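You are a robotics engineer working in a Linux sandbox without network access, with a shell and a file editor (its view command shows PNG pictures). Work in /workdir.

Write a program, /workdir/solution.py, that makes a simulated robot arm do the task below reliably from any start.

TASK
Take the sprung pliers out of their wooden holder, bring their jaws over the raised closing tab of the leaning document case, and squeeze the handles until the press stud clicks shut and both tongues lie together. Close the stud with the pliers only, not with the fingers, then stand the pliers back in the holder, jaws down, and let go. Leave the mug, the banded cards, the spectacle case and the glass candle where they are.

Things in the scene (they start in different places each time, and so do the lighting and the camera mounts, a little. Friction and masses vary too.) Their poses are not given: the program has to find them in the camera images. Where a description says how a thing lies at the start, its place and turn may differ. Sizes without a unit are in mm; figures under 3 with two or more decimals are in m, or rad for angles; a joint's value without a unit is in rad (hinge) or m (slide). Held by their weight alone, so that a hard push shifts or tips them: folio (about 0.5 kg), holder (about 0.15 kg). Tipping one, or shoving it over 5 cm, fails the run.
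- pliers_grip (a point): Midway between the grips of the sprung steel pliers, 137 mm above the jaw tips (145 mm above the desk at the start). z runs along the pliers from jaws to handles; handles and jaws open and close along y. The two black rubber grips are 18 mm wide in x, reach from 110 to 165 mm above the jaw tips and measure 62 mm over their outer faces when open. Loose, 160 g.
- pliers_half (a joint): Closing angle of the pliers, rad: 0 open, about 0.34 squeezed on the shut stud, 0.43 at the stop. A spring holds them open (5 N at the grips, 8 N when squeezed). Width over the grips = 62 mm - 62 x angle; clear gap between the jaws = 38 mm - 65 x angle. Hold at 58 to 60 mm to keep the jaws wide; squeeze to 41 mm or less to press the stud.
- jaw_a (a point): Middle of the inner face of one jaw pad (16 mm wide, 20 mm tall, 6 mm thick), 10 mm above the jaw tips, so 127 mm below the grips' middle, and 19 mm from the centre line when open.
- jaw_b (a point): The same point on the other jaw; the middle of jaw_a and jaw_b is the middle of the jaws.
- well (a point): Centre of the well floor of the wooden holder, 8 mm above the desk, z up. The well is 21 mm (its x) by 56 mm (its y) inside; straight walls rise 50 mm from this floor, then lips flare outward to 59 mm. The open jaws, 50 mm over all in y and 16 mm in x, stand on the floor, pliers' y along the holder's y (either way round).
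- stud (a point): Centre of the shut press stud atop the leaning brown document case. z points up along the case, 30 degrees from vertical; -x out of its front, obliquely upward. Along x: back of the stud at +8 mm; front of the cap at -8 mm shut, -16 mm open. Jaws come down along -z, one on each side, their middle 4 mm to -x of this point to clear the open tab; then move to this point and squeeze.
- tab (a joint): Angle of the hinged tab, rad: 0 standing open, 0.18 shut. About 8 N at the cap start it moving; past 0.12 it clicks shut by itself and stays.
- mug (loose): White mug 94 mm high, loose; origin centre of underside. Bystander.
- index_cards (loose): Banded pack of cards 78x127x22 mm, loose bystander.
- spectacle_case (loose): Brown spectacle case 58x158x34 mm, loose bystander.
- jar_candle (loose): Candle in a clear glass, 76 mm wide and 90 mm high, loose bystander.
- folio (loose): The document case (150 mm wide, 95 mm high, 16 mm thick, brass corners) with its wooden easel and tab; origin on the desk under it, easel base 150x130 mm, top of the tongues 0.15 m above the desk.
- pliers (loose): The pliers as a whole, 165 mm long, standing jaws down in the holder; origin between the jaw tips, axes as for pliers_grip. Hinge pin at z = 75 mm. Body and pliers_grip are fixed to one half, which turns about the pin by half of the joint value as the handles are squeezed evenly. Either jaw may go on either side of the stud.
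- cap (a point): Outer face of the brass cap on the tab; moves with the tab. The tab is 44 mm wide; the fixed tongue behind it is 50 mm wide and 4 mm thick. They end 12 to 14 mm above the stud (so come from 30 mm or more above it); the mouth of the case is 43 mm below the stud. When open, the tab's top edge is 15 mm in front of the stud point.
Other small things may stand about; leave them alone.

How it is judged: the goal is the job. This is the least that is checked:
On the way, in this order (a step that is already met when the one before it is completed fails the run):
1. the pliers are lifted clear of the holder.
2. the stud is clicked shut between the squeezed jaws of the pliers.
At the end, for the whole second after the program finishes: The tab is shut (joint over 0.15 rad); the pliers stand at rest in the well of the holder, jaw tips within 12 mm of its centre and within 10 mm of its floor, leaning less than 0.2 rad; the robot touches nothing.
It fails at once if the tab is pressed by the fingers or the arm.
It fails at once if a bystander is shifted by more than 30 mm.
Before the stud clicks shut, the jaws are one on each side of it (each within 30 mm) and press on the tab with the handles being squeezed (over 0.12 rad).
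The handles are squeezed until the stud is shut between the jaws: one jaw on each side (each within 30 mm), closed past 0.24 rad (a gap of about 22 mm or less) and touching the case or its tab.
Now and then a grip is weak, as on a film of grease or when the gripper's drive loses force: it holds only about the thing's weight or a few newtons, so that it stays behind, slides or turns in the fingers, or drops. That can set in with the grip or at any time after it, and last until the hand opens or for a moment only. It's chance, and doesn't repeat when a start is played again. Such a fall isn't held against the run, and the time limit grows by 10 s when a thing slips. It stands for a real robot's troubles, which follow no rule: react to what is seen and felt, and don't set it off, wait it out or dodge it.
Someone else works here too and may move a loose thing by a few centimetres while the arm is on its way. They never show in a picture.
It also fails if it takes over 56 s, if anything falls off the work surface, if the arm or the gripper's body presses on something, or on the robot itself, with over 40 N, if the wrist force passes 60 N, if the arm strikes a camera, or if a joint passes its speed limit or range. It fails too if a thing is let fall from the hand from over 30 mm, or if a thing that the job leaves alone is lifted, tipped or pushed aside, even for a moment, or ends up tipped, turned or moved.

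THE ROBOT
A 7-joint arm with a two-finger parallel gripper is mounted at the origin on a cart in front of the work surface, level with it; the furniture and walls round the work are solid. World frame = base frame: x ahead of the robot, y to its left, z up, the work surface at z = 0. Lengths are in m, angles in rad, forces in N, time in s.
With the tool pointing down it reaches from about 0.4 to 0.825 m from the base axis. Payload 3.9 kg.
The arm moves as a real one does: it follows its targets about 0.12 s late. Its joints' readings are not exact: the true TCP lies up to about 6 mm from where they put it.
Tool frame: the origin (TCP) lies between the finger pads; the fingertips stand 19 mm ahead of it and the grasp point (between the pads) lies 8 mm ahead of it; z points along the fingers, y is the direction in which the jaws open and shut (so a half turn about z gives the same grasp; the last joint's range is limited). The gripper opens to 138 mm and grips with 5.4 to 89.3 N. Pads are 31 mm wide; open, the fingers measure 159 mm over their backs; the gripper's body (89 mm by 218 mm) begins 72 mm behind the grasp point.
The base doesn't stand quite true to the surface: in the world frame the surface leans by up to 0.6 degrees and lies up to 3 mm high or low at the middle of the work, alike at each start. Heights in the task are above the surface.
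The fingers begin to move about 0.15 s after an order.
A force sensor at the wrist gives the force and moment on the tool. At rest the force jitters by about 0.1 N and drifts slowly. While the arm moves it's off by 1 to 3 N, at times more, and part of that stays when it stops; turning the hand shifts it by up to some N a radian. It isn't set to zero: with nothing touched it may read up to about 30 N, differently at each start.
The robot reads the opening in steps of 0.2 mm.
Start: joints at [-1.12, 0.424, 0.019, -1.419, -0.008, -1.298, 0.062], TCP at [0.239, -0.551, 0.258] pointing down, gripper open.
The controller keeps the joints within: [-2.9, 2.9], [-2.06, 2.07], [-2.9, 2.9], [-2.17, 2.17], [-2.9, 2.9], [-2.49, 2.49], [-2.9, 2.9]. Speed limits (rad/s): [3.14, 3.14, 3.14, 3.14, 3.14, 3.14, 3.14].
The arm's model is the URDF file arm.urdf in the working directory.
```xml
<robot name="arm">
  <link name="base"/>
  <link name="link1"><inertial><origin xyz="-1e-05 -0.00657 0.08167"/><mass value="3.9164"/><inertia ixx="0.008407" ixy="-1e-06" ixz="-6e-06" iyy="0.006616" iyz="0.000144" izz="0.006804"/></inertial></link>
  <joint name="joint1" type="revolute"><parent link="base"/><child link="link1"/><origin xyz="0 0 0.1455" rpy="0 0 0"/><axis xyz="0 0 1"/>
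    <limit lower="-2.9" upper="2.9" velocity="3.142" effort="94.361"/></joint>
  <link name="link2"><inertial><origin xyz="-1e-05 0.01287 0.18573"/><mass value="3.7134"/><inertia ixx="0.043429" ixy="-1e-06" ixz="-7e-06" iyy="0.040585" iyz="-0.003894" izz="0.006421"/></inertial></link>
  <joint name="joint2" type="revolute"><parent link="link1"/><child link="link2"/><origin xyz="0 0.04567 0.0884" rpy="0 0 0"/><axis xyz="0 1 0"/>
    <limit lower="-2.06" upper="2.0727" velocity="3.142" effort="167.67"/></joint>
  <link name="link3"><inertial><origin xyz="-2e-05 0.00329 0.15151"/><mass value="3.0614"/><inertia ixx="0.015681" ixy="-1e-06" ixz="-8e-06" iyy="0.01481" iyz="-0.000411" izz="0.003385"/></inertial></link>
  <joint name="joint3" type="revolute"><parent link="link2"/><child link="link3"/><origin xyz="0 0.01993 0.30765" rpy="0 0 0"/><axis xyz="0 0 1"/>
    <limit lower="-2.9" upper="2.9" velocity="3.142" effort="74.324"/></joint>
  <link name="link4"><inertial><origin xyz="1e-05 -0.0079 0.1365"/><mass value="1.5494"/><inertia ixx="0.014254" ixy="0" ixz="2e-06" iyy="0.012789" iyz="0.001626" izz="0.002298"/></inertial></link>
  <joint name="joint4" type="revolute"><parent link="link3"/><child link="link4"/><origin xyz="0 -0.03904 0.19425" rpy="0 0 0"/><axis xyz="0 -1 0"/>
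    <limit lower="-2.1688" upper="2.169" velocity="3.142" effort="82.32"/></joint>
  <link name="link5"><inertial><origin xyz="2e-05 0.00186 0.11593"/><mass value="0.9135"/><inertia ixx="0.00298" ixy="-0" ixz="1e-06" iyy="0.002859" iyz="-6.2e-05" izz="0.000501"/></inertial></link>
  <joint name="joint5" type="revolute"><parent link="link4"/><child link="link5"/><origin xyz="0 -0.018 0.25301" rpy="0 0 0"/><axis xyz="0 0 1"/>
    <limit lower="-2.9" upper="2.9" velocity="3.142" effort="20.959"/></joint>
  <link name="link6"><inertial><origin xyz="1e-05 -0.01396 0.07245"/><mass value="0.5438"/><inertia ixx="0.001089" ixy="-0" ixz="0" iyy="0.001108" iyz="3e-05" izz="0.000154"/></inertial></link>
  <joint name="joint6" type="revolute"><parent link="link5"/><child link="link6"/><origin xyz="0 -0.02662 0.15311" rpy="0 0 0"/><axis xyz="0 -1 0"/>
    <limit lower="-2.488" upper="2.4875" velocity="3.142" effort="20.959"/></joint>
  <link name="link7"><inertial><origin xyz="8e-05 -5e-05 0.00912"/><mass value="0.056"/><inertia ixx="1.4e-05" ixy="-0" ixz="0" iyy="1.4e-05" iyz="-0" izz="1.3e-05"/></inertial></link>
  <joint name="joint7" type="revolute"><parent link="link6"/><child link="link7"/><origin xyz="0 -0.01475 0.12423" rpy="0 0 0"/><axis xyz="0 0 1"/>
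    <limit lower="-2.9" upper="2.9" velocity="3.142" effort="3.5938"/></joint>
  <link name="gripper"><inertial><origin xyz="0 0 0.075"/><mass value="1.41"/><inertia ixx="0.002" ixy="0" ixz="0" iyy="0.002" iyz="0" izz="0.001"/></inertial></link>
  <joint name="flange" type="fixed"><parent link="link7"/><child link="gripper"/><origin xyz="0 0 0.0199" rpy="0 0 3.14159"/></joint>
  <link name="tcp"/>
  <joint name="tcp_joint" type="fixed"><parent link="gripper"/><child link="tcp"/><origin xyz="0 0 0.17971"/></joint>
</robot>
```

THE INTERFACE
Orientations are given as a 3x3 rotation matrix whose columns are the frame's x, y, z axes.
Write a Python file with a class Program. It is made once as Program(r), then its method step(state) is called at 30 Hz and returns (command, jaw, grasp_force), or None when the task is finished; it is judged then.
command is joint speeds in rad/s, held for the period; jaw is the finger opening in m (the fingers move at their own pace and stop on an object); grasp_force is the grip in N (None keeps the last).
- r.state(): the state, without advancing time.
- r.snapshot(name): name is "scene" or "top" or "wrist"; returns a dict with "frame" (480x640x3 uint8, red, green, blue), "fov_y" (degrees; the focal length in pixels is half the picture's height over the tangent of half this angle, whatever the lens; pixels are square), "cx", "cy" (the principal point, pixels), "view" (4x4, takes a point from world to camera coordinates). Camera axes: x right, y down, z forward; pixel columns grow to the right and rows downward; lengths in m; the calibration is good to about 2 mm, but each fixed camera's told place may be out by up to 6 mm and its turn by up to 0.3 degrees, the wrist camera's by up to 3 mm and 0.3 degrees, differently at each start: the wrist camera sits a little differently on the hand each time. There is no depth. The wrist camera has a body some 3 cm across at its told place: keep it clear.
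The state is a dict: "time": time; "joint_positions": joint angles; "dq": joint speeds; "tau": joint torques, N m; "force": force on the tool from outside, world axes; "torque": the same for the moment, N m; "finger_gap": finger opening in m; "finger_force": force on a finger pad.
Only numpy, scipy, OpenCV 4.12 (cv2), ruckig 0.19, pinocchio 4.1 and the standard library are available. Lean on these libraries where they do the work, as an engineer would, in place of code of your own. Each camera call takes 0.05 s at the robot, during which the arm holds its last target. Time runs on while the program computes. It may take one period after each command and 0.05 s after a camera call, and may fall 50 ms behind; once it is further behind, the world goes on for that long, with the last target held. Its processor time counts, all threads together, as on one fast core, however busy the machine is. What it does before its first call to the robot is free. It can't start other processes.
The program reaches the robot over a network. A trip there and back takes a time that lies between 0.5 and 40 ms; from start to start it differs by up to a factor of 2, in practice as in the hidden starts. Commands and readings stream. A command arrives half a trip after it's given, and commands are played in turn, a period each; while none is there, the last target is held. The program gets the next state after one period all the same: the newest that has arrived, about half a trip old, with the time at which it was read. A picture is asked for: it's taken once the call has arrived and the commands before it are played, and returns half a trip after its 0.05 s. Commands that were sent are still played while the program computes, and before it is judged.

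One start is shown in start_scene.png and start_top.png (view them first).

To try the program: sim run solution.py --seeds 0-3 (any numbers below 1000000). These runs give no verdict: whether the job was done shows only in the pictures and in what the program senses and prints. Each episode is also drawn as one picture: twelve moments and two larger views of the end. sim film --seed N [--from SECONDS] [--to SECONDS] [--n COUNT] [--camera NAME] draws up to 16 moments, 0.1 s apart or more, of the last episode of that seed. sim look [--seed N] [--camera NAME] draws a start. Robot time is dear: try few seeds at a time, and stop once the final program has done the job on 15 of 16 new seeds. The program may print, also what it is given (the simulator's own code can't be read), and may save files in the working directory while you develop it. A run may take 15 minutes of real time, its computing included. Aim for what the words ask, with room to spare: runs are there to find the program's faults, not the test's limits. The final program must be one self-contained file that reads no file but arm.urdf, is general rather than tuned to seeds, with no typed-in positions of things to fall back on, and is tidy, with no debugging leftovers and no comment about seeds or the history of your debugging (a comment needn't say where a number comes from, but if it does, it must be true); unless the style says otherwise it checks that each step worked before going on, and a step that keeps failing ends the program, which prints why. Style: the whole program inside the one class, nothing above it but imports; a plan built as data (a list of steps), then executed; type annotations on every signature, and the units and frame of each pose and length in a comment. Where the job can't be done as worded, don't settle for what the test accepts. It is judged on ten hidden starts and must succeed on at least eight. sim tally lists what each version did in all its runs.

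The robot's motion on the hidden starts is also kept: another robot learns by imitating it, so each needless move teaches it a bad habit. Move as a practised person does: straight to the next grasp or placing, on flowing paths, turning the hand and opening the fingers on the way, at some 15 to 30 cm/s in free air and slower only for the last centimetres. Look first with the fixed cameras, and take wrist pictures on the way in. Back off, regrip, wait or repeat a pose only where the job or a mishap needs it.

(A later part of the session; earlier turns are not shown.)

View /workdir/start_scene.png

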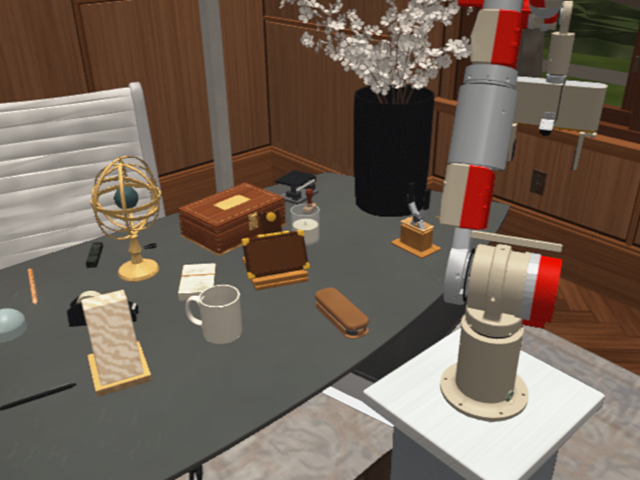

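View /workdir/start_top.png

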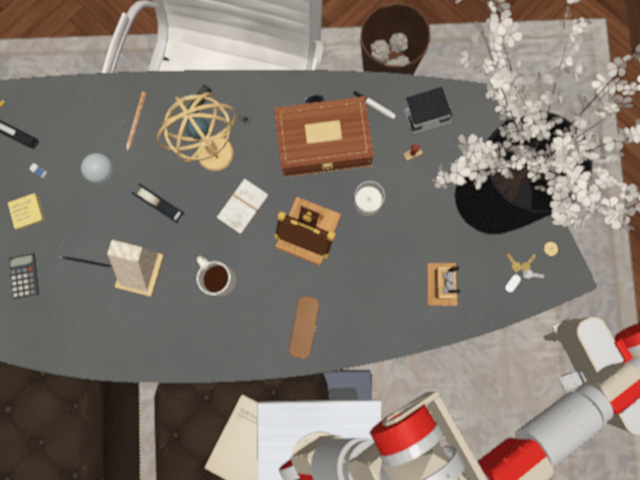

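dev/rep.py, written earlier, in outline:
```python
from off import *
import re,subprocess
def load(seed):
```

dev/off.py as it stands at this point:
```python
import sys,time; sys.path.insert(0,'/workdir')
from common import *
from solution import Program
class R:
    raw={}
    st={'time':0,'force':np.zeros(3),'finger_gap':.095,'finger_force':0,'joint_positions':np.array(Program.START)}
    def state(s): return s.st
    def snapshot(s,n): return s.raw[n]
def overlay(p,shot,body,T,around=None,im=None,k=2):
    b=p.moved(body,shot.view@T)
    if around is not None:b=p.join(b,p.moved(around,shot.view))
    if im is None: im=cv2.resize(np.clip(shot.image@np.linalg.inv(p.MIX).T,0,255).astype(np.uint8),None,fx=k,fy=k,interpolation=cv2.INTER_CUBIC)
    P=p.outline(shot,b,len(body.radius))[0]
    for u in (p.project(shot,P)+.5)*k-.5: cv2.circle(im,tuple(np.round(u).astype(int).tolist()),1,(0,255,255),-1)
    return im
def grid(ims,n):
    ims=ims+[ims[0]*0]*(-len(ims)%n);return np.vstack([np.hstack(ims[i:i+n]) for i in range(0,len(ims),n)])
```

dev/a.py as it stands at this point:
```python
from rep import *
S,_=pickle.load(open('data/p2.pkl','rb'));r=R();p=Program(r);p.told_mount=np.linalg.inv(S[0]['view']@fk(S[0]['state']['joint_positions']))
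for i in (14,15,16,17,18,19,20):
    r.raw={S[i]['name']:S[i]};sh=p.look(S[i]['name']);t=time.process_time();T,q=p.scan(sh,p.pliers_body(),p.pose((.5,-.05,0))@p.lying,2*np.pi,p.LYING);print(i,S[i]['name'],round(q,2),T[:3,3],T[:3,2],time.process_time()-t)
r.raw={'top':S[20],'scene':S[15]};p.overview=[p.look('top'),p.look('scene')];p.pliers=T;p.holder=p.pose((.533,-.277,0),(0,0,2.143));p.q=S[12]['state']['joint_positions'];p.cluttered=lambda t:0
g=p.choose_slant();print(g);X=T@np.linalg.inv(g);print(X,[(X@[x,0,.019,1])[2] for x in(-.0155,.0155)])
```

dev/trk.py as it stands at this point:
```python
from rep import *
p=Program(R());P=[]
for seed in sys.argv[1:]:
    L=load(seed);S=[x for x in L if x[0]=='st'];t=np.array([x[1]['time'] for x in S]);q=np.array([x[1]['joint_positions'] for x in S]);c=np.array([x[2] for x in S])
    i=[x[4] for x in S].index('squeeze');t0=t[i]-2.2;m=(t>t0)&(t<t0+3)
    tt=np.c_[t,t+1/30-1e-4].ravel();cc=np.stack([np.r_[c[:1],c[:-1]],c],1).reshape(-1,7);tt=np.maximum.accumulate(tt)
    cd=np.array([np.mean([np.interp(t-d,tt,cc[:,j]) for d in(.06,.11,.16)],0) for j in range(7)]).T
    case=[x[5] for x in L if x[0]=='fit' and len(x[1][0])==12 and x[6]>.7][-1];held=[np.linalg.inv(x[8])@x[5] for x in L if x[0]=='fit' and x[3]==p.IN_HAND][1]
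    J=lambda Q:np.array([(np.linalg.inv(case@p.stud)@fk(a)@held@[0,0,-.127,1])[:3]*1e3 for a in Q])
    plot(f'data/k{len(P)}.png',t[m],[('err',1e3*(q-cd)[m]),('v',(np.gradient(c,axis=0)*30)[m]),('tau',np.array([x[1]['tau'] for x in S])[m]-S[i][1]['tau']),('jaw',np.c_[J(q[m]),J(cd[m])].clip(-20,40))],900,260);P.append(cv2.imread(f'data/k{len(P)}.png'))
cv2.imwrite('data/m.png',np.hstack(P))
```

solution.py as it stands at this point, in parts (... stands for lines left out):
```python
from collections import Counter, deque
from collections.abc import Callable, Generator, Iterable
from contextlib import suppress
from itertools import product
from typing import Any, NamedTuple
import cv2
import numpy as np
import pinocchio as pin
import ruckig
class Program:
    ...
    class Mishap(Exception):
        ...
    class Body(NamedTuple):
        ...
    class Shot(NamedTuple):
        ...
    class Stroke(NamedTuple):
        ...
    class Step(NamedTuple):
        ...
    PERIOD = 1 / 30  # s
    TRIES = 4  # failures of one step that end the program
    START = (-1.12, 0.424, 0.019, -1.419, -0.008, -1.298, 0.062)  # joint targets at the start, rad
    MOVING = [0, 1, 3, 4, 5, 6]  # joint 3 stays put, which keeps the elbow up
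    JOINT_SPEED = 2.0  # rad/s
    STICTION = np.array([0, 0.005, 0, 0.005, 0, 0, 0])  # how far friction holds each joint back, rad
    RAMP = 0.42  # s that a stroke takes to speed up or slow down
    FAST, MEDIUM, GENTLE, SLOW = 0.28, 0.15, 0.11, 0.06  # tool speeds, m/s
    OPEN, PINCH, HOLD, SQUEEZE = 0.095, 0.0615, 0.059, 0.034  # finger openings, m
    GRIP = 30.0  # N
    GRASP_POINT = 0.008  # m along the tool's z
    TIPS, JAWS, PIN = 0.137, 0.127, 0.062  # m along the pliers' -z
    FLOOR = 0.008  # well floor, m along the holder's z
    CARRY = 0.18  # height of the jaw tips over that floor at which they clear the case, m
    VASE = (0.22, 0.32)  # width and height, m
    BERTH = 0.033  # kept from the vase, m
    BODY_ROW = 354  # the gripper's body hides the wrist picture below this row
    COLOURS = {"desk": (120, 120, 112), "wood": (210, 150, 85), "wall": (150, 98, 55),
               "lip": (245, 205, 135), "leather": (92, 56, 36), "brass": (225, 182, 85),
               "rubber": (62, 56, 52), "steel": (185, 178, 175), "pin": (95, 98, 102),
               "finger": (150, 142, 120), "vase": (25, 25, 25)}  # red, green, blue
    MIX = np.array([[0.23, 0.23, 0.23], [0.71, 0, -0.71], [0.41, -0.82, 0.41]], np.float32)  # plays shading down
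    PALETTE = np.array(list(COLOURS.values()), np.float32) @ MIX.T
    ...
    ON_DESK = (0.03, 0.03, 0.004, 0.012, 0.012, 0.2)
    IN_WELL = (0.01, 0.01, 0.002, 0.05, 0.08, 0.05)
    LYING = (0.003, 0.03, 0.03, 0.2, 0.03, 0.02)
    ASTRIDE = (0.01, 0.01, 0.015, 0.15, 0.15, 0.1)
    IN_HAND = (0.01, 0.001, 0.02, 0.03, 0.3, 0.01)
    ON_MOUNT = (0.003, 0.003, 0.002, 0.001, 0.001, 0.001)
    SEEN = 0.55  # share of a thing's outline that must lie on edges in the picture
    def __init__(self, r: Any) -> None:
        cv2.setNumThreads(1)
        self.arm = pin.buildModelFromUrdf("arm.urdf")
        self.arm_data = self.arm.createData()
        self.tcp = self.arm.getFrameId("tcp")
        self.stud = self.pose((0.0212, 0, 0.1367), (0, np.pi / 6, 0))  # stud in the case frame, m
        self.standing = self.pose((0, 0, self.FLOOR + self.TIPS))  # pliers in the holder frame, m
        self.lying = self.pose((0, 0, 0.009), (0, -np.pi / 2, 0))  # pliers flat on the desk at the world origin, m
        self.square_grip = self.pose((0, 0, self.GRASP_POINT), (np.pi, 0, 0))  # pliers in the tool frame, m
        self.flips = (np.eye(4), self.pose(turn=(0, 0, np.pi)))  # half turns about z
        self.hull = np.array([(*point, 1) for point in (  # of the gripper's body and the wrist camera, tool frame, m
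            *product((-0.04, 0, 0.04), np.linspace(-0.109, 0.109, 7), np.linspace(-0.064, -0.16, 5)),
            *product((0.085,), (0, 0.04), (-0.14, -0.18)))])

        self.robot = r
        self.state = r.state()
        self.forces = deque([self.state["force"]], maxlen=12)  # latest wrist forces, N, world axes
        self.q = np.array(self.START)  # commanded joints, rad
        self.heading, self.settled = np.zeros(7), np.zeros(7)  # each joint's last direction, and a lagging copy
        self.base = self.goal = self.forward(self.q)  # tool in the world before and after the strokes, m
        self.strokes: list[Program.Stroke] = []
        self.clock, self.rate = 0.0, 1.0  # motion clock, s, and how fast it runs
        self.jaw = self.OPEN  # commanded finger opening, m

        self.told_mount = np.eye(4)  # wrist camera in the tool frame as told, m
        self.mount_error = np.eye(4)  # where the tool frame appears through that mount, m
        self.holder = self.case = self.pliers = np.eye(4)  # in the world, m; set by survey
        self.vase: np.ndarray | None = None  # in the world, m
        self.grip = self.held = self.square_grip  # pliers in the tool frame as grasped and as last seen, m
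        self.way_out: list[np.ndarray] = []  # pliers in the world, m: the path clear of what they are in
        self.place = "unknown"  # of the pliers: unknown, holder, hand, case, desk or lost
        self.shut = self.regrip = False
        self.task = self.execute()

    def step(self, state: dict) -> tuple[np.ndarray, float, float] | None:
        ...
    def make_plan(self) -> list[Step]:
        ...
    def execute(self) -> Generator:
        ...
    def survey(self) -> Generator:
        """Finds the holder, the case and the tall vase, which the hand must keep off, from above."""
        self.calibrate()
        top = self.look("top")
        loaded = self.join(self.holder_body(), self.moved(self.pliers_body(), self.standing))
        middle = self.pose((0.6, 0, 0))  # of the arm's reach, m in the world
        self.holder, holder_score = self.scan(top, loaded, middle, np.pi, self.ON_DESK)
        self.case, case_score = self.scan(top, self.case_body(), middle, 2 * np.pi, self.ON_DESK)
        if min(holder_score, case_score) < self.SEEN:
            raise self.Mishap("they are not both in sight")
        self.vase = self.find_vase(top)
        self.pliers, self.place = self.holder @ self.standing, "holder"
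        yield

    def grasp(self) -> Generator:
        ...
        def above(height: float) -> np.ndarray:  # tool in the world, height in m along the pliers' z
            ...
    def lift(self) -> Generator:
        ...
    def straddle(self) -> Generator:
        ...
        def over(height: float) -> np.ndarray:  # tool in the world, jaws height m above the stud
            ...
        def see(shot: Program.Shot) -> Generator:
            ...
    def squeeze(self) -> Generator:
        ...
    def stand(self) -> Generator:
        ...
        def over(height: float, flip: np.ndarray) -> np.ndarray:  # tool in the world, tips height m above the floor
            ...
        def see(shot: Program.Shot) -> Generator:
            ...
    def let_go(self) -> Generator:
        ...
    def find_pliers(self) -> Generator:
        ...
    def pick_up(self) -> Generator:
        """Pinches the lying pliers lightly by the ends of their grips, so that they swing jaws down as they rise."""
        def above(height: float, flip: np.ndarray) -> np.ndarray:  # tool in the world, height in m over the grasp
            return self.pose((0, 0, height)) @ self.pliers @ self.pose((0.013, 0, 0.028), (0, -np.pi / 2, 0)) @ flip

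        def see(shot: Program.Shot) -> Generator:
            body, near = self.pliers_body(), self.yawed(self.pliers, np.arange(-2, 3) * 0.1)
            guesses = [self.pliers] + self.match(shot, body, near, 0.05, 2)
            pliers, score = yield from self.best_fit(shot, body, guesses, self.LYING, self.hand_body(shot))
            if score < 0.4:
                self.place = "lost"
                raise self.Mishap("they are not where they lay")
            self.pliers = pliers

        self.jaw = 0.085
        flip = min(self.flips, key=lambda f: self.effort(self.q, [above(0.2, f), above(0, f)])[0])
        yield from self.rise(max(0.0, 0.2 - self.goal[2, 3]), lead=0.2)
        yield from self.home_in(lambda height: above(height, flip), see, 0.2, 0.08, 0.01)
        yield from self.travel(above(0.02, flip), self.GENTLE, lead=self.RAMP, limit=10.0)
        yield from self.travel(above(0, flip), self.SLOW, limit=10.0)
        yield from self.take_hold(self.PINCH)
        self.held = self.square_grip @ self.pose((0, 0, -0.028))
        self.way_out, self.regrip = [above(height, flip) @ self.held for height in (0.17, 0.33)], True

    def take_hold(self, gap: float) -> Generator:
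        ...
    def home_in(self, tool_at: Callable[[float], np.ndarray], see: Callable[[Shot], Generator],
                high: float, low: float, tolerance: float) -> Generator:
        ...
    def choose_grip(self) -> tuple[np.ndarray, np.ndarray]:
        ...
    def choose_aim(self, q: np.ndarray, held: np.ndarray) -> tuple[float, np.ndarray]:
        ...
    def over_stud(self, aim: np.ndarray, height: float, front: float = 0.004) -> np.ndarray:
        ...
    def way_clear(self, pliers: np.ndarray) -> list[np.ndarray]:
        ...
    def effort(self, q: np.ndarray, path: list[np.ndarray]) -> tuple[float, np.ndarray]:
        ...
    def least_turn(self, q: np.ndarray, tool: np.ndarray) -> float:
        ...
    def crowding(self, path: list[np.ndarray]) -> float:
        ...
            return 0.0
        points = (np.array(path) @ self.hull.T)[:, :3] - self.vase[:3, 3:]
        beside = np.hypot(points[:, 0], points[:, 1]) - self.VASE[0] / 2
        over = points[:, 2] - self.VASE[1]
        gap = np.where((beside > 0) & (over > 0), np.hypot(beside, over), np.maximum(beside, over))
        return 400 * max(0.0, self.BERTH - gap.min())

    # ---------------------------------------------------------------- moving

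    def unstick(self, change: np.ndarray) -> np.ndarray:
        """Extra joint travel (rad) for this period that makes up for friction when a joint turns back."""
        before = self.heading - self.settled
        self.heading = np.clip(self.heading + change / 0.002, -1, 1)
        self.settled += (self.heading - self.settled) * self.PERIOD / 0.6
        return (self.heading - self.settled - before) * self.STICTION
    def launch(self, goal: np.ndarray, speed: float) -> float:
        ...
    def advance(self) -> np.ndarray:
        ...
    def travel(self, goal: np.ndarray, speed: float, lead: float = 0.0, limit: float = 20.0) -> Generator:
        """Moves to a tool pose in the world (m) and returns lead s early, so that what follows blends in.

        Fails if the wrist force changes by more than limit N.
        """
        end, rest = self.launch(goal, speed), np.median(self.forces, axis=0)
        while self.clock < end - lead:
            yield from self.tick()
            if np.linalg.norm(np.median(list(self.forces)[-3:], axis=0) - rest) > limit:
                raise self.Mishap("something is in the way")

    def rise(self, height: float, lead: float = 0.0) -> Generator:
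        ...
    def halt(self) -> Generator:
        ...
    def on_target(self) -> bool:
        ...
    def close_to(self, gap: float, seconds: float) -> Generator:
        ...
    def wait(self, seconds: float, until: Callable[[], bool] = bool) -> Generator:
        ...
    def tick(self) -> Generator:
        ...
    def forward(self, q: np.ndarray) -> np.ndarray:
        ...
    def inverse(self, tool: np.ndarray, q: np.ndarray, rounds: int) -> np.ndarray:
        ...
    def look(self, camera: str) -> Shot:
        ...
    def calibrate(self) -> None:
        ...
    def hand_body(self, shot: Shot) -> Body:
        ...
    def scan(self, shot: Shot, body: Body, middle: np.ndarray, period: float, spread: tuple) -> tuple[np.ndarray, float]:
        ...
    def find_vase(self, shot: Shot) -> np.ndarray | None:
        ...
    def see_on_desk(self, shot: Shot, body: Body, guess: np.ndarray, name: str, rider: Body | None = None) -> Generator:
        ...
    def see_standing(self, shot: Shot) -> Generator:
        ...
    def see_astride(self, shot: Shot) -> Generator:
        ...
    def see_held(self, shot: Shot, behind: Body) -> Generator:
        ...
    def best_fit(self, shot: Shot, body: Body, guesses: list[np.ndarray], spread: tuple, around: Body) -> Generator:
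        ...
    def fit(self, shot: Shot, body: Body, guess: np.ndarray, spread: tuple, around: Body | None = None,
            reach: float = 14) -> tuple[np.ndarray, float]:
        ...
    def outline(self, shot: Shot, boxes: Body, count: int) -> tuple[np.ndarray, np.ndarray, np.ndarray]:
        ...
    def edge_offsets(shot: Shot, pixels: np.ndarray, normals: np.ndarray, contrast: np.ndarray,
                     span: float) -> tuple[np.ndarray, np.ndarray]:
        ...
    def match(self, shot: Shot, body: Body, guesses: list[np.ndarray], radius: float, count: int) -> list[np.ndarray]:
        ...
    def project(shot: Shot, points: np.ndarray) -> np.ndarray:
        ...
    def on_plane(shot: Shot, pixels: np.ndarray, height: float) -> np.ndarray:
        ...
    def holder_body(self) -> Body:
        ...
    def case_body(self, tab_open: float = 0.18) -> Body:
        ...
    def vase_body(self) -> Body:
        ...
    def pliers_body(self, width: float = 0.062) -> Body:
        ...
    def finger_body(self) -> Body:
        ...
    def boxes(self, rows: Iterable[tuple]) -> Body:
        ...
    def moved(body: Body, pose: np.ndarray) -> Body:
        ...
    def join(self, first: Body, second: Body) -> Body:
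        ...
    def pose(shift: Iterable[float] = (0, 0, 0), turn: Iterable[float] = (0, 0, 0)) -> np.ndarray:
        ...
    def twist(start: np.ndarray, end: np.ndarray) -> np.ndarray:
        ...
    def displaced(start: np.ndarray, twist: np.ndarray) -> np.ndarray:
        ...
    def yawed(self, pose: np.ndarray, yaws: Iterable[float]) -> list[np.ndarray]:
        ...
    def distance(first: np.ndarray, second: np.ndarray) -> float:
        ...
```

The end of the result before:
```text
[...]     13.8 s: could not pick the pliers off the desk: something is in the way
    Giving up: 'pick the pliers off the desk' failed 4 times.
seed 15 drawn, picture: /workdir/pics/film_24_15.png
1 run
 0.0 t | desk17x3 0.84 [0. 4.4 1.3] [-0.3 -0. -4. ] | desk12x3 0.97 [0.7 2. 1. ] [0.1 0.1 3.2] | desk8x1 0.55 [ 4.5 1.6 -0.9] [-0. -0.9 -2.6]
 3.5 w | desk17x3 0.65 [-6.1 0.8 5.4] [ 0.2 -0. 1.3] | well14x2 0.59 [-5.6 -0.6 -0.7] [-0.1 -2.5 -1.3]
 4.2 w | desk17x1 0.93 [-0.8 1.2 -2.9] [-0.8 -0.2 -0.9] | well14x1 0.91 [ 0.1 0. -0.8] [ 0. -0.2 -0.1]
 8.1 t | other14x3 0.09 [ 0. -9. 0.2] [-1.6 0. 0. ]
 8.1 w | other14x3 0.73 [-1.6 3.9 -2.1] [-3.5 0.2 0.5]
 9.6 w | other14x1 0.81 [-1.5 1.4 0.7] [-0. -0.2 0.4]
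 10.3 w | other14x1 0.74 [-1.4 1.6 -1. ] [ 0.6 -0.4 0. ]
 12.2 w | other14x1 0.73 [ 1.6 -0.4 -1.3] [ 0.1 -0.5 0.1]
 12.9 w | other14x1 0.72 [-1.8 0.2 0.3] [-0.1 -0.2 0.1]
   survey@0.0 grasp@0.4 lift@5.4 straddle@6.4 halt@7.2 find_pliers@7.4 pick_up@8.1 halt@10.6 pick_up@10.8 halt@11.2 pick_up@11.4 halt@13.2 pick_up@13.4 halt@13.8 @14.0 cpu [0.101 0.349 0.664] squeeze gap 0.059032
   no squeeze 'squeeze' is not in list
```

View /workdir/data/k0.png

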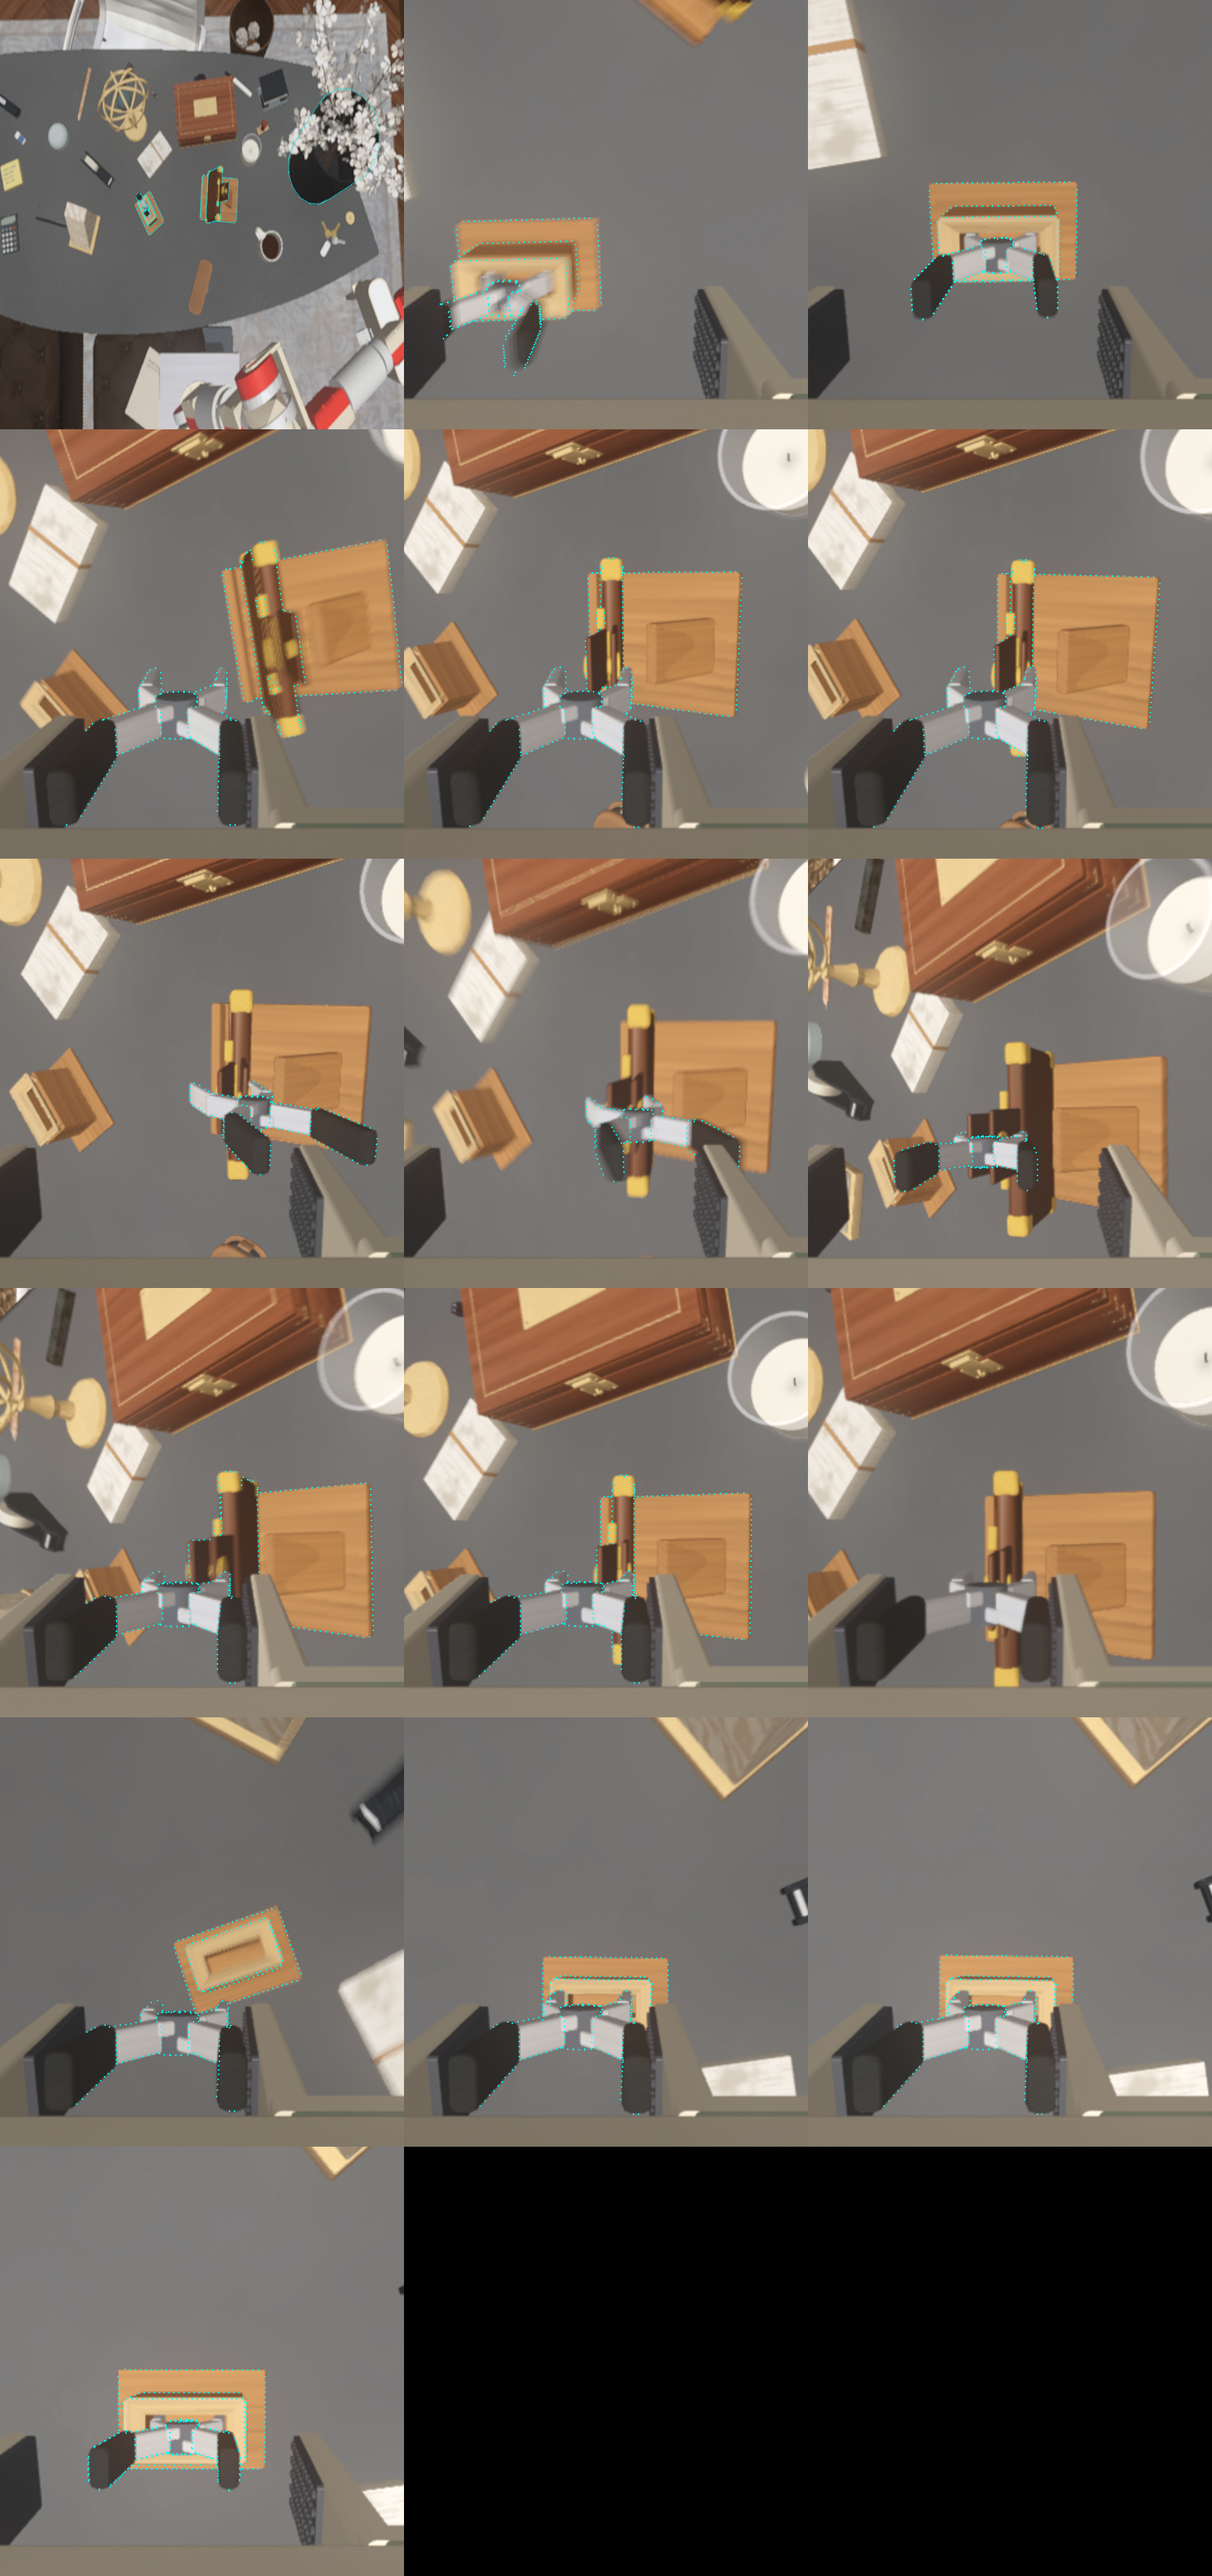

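```bash
cd /workdir && python3 dev/rep.py 15 2 >/dev/null; sim film --seed 15 --from 9.6 --to 11.4 --n 6; python3 - <<'E'
import sys; sys.path.insert(0,'dev')
from rep import *
L=load(15)
for x in L:
    if x[0]=='st' and 10.2<x[1]['time']<11.6: print(round(x[1]['time'],2),fk(x[1]['joint_positions'])[:3,3].round(4),fk(x[2])[2,3].round(4),x[1]['force'].round(1),x[1]['torque'].round(2),x[4])
E
```

View /workdir/pics/film_24_15.png

```text
picture: /workdir/pics/part_2_15.png
10.21 [ 0.7391 -0.0304  0.1658] 0.1322 [-1.5 -2.5  1.1] [-0.01 -0.1  -0.04] pick_up
10.24 [ 0.7387 -0.0303  0.1577] 0.125 [-1.4 -1.6  2. ] [ 0.   -0.11 -0.04] pick_up
10.28 [ 0.7386 -0.0304  0.1496] 0.1187 [-1.7 -1.7  1.6] [-0.01 -0.11 -0.04] pick_up
10.31 [ 0.7387 -0.0307  0.1416] 0.1133 [-1.4 -1.2  0.7] [-0.02 -0.14 -0.03] pick_up
10.39 [ 0.7384 -0.0312  0.1243] 0.1087 [-1.7 -0.7 -1.5] [-0.02 -0.14 -0.03] pick_up
10.43 [ 0.7381 -0.0315  0.12  ] 0.1048 [-0.7 -1.5 -0.9] [-0.02 -0.11 -0.03] pick_up
10.46 [ 0.738  -0.0318  0.117 ] 0.1015 [-1.  -1.8  2. ] [-0.01 -0.12 -0.05] pick_up
10.49 [ 0.7382 -0.0321  0.1137] 0.0986 [-1.  -0.5  3. ] [-0.01 -0.16 -0.03] pick_up
10.53 [ 0.7383 -0.0324  0.1097] 0.0962 [-1.4 -1.9  2.7] [ 0.15 -0.24 -0.04] pick_up
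10.56 [ 0.7393 -0.0335  0.1099] 0.0939 [-0.7  0.2  8.3] [ 0.18 -0.17 -0.04] pick_up
10.59 [ 0.7396 -0.0341  0.1093] 0.0918 [-6.3 -0.1 39.8] [ 0.92 -0.27  0.  ] pick_up
10.62 [ 0.7396 -0.0342  0.1092] 0.0899 [-8.4  1.4 30.2] [1.57 0.15 0.05] halt
10.66 [ 0.7398 -0.0343  0.1091] 0.0884 [-12.2  -0.9  45.7] [1.6  0.5  0.18] halt
10.69 [ 0.7398 -0.0344  0.109 ] 0.0874 [-13.4  -0.7  44.8] [1.71 0.91 0.25] halt
10.72 [ 0.7399 -0.0345  0.1089] 0.0868 [-16.6   0.   49.6] [2.03 1.47 0.39] halt
10.76 [ 0.74   -0.0345  0.1089] 0.0868 [-18.9  -0.2  51.9] [2.05 1.85 0.42] halt
10.79 [ 0.74   -0.0346  0.1089] 0.0868 [-20.7   0.1  54. ] [2.15 2.11 0.46] halt
10.82 [ 0.7401 -0.0346  0.1089] 0.0868 [-22.    0.5  55.3] [2.25 2.32 0.51] pick_up
10.86 [ 0.7401 -0.0346  0.1088] 0.087 [-22.3   0.3  55.7] [2.28 2.37 0.51] pick_up
10.89 [ 0.7401 -0.0346  0.1088] 0.0875 [-22.6   0.4  56.3] [2.29 2.41 0.51] pick_up
10.93 [ 0.7401 -0.0346  0.1088] 0.0884 [-22.7   0.4  56.6] [2.3  2.44 0.53] pick_up
10.96 [ 0.7401 -0.0346  0.1088] 0.0899 [-22.9   0.4  56.4] [2.31 2.44 0.52] pick_up
10.99 [ 0.7401 -0.0346  0.1088] 0.092 [-23.    0.5  56.3] [2.29 2.44 0.52] pick_up
11.03 [ 0.7401 -0.0346  0.1089] 0.0945 [-22.2   0.7  53.6] [2.21 2.38 0.5 ] pick_up
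11.06 [ 0.74   -0.0346  0.1089] 0.0976 [-18.5   0.4  49.1] [2.05 1.74 0.39] pick_up
11.09 [ 0.7399 -0.0345  0.1089] 0.1012 [-13.1  -0.6  43. ] [1.62 0.78 0.17] pick_up
11.12 [ 0.7399 -0.0345  0.1089] 0.1054 [-10.4  -1.1  34.3] [1.22 0.53 0.06] pick_up
11.16 [ 0.7399 -0.0345  0.109 ] 0.1099 [-10.1  -0.7  31.3] [1.17 0.72 0.12] pick_up
11.19 [ 0.7399 -0.0345  0.1091] 0.1148 [-5.9 -0.8 22.5] [0.84 0.13 0.02] pick_up
11.22 [ 0.7398 -0.0344  0.1093] 0.1188 [-2.  -1.  14.3] [ 0.53 -0.33 -0.05] halt
11.26 [ 0.7397 -0.0343  0.1094] 0.1218 [-1.4 -0.8  7.2] [ 0.28 -0.25 -0.05] halt
11.29 [ 0.7392 -0.0343  0.1096] 0.1238 [ 1.6 -1.6  1.1] [-0.02 -0.36 -0.05] halt
11.32 [ 0.737  -0.0344  0.1103] 0.1248 [-1.1 -1.3 -0.5] [-0.02 -0.13 -0.03] halt
11.36 [ 0.7346 -0.0345  0.1122] 0.1248 [-0.9 -1.7 -0.8] [ 0.   -0.1  -0.05] halt
11.39 [ 0.733  -0.0348  0.1151] 0.1248 [-3.8 -1.7  1.3] [-0.01  0.19 -0.04] halt
11.43 [ 0.7339 -0.035   0.1181] 0.1248 [-1.1 -1.2  2.1] [-0.03 -0.04 -0.03] pick_up
11.46 [ 0.7356 -0.0353  0.1206] 0.125 [-0.6 -2.4  2.5] [-0.03 -0.15 -0.05] pick_up
11.49 [ 0.7374 -0.0354  0.1223] 0.1255 [-0.4 -1.8  2.2] [-0.03 -0.14 -0.03] pick_up
11.53 [ 0.7384 -0.0355  0.1234] 0.1264 [ 0.8 -1.4  2.1] [-0.01 -0.28 -0.03] pick_up
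11.56 [ 0.7379 -0.0357  0.124 ] 0.1279 [-0.7 -1.1  1.5] [-0.04 -0.15 -0.04] pick_up
11.59 [ 0.7371 -0.0358  0.1246] 0.1299 [-1.  -1.2  1.6] [-0.02 -0.13 -0.04] pick_up
```

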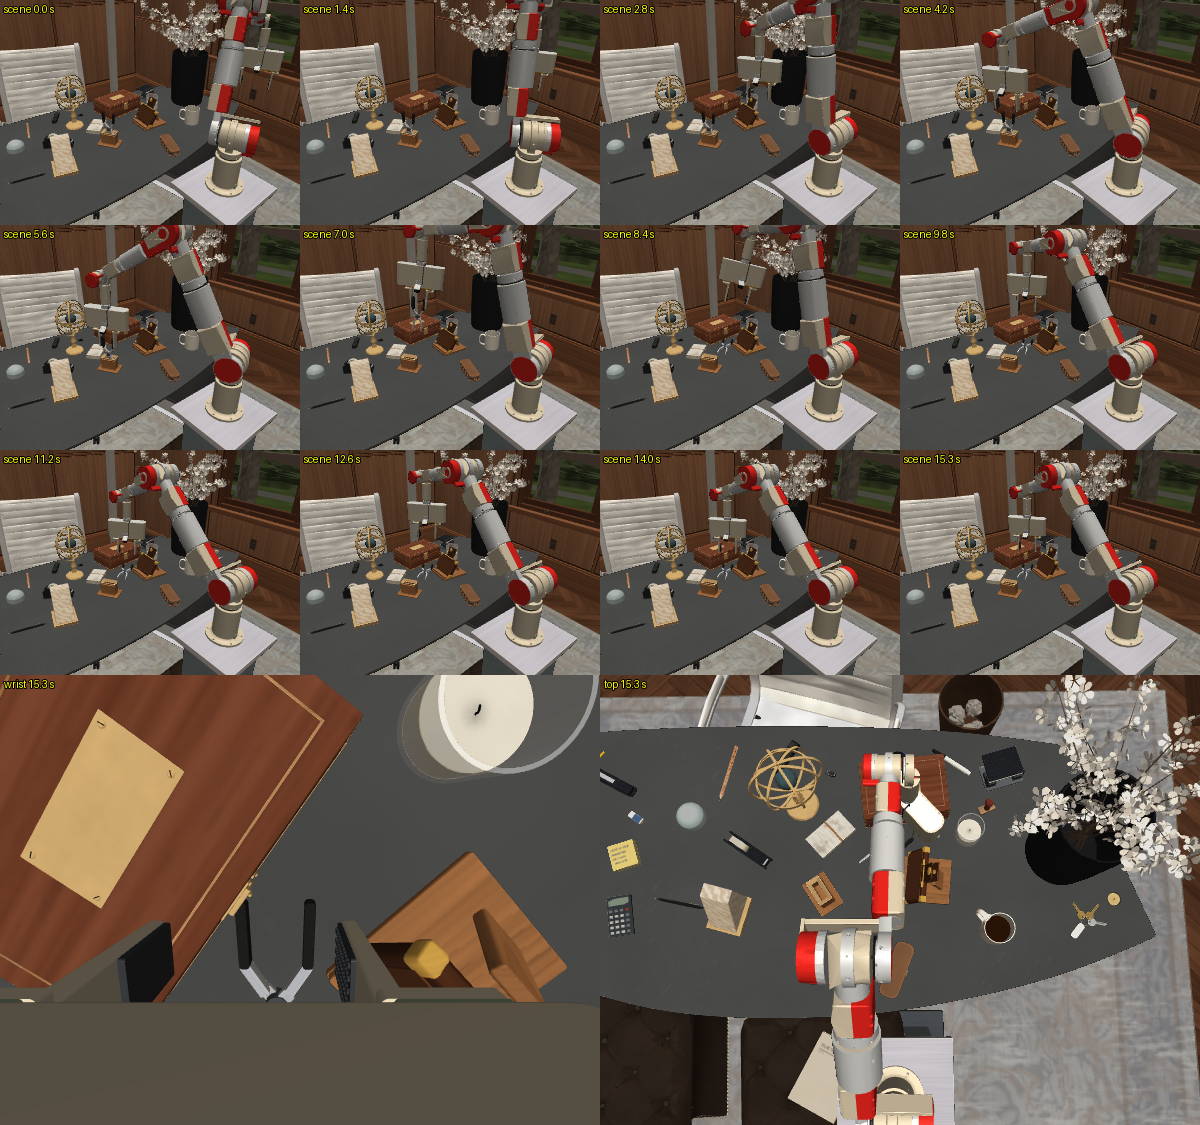

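```bash
cd /workdir && python3 - <<'E'
s=open('solution.py').read()
def rep(a,b):
    global s
    assert s.count(a)==1,a
    s=s.replace(a,b)
rep("""                raise self.Mishap("something is in the way")
""","""                self.strokes = []
                self.base = self.goal = self.forward(self.state["joint_positions"])  # gives way at once
                yield from self.wait(0.4)
                raise self.Mishap("something is in the way")
""")
rep("        self.vase = self.find_vase(top)\n","        self.vase, self.overview = self.find_vase(top), top\n")
rep("        self.grip = self.held =","        self.overview: Program.Shot | None = None  # the top picture at the start\n        self.grip = self.held =")
rep("        self.jaw = 0.085\n","        self.jaw = 0.08\n")
rep("""        yield from self.rise(max(0.0, 0.2 - self.goal[2, 3]), lead=0.2)
        yield from self.home_in(lambda height: above(height, flip), see, 0.2, 0.08, 0.01)
""","""        if not self.has_room(above(0, flip)):
            raise self.Mishap("there is no room for the fingers")
        yield from self.rise(max(0.0, 0.2 - self.goal[2, 3]), lead=0.2)
        yield from self.home_in(lambda height: above(height, flip), see, 0.2, 0.15, 0.01)
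""")
rep("""    # ---------------------------------------------------------------- moving
""",'''    def has_room(self, tool: np.ndarray) -> bool:
        """Whether the top picture shows bare desk under the open fingers at a tool pose in the world, m."""
        shot = self.overview
        tips = np.array([(x, side * (self.jaw / 2 + 0.008), 0.019, 1) for x, side in product((-0.012, 0.012), (-1, 1))])
        columns, rows = np.round(self.project(shot, (tips @ (shot.view @ tool).T)[:, :3])).astype(int).T
        desk = np.median(shot.image[160:320, 160:480], axis=(0, 1))
        return bool(np.linalg.norm(shot.image[rows, columns] - desk, axis=1).max() < 25)

    # ---------------------------------------------------------------- moving
''')
open('solution.py','w').write(s)
E
cat > dev/a.py <<'E'
from off import *
import glob
print(sorted(glob.glob('data/look/*'))[:4])
fs=[f for f in sorted(glob.glob('data/look/*')) if 'top' in f][10:22];print(fs)
ims=[]
for f in fs:
    im=cv2.imread(f)[...,::-1];im=cv2.resize(im,(640,480));x=cv2.transform(im.astype(np.float32),Program.MIX);d=np.median(x[160:320,160:480],axis=(0,1))
    m=np.linalg.norm(x-d,axis=2)>25;o=im.copy();o[m]=o[m]//2+np.array([120,0,0],np.uint8);cv2.putText(o,f[-14:],(5,25),0,.8,(255,255,0),2);ims.append(o[:380,100:580])
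save('data/m.png',grid(ims,4))
E
python3 dev/a.py
```

View /workdir/data/m.png

```text
['data/look/10.png', 'data/look/11.png', 'data/look/12.png', 'data/look/13.png']
[]
Traceback (most recent call last):
  File "/workdir/dev/a.py", line 9, in <module>
    save('data/m.png',grid(ims,4))
                      ~~~~^^^^^^^
  File "/workdir/dev/off.py", line 17, in grid
    ims=ims+[ims[0]*0]*(-len(ims)%n);return np.vstack([np.hstack(ims[i:i+n]) for i in range(0,len(ims),n)])
             ~~~^^^
IndexError: list index out of range
```

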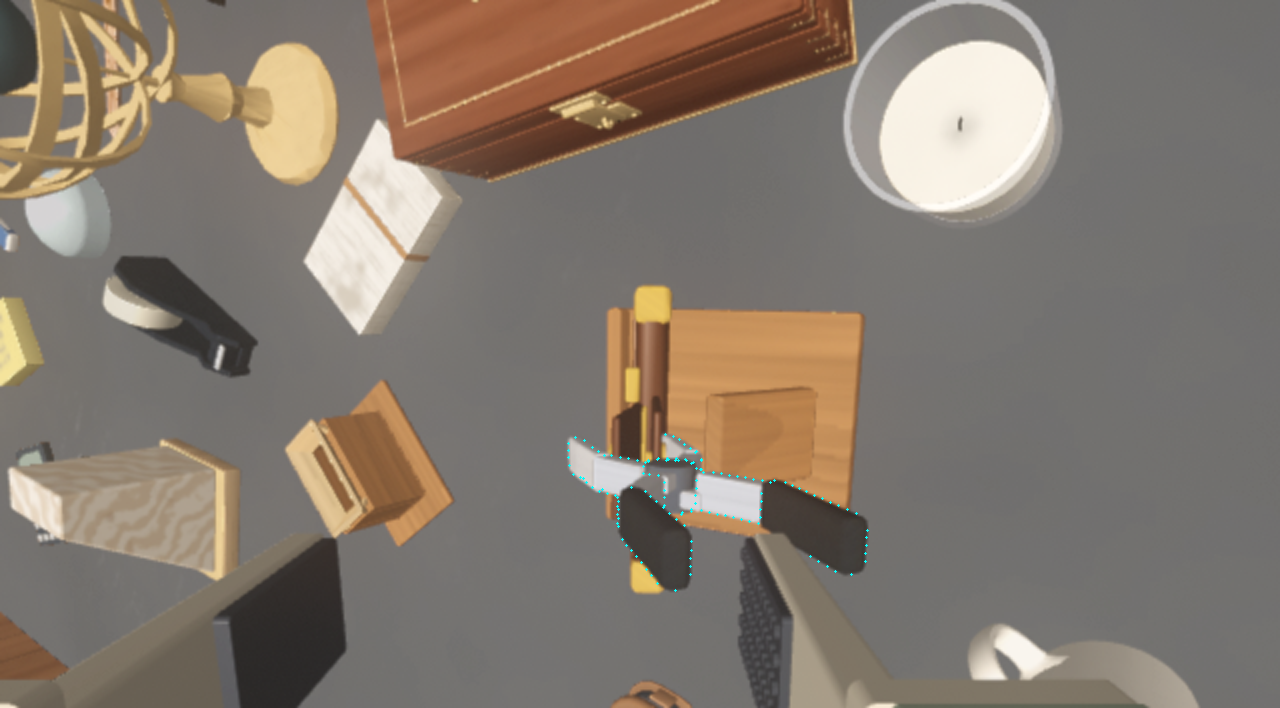

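```bash
cd /workdir && sed -i "s/ if 'top' in f\]\[10:22\]/][6:18]/" dev/a.py && python3 dev/a.py
```

View /workdir/data/m.png

```text
['data/look/10.png', 'data/look/11.png', 'data/look/12.png', 'data/look/13.png']
['data/look/16.png', 'data/look/17.png', 'data/look/18.png', 'data/look/19.png', 'data/look/20.png', 'data/look/21.png', 'data/look/22.png', 'data/look/23.png', 'data/look/24.png', 'data/look/25.png', 'data/look/26.png', 'data/look/27.png']
```

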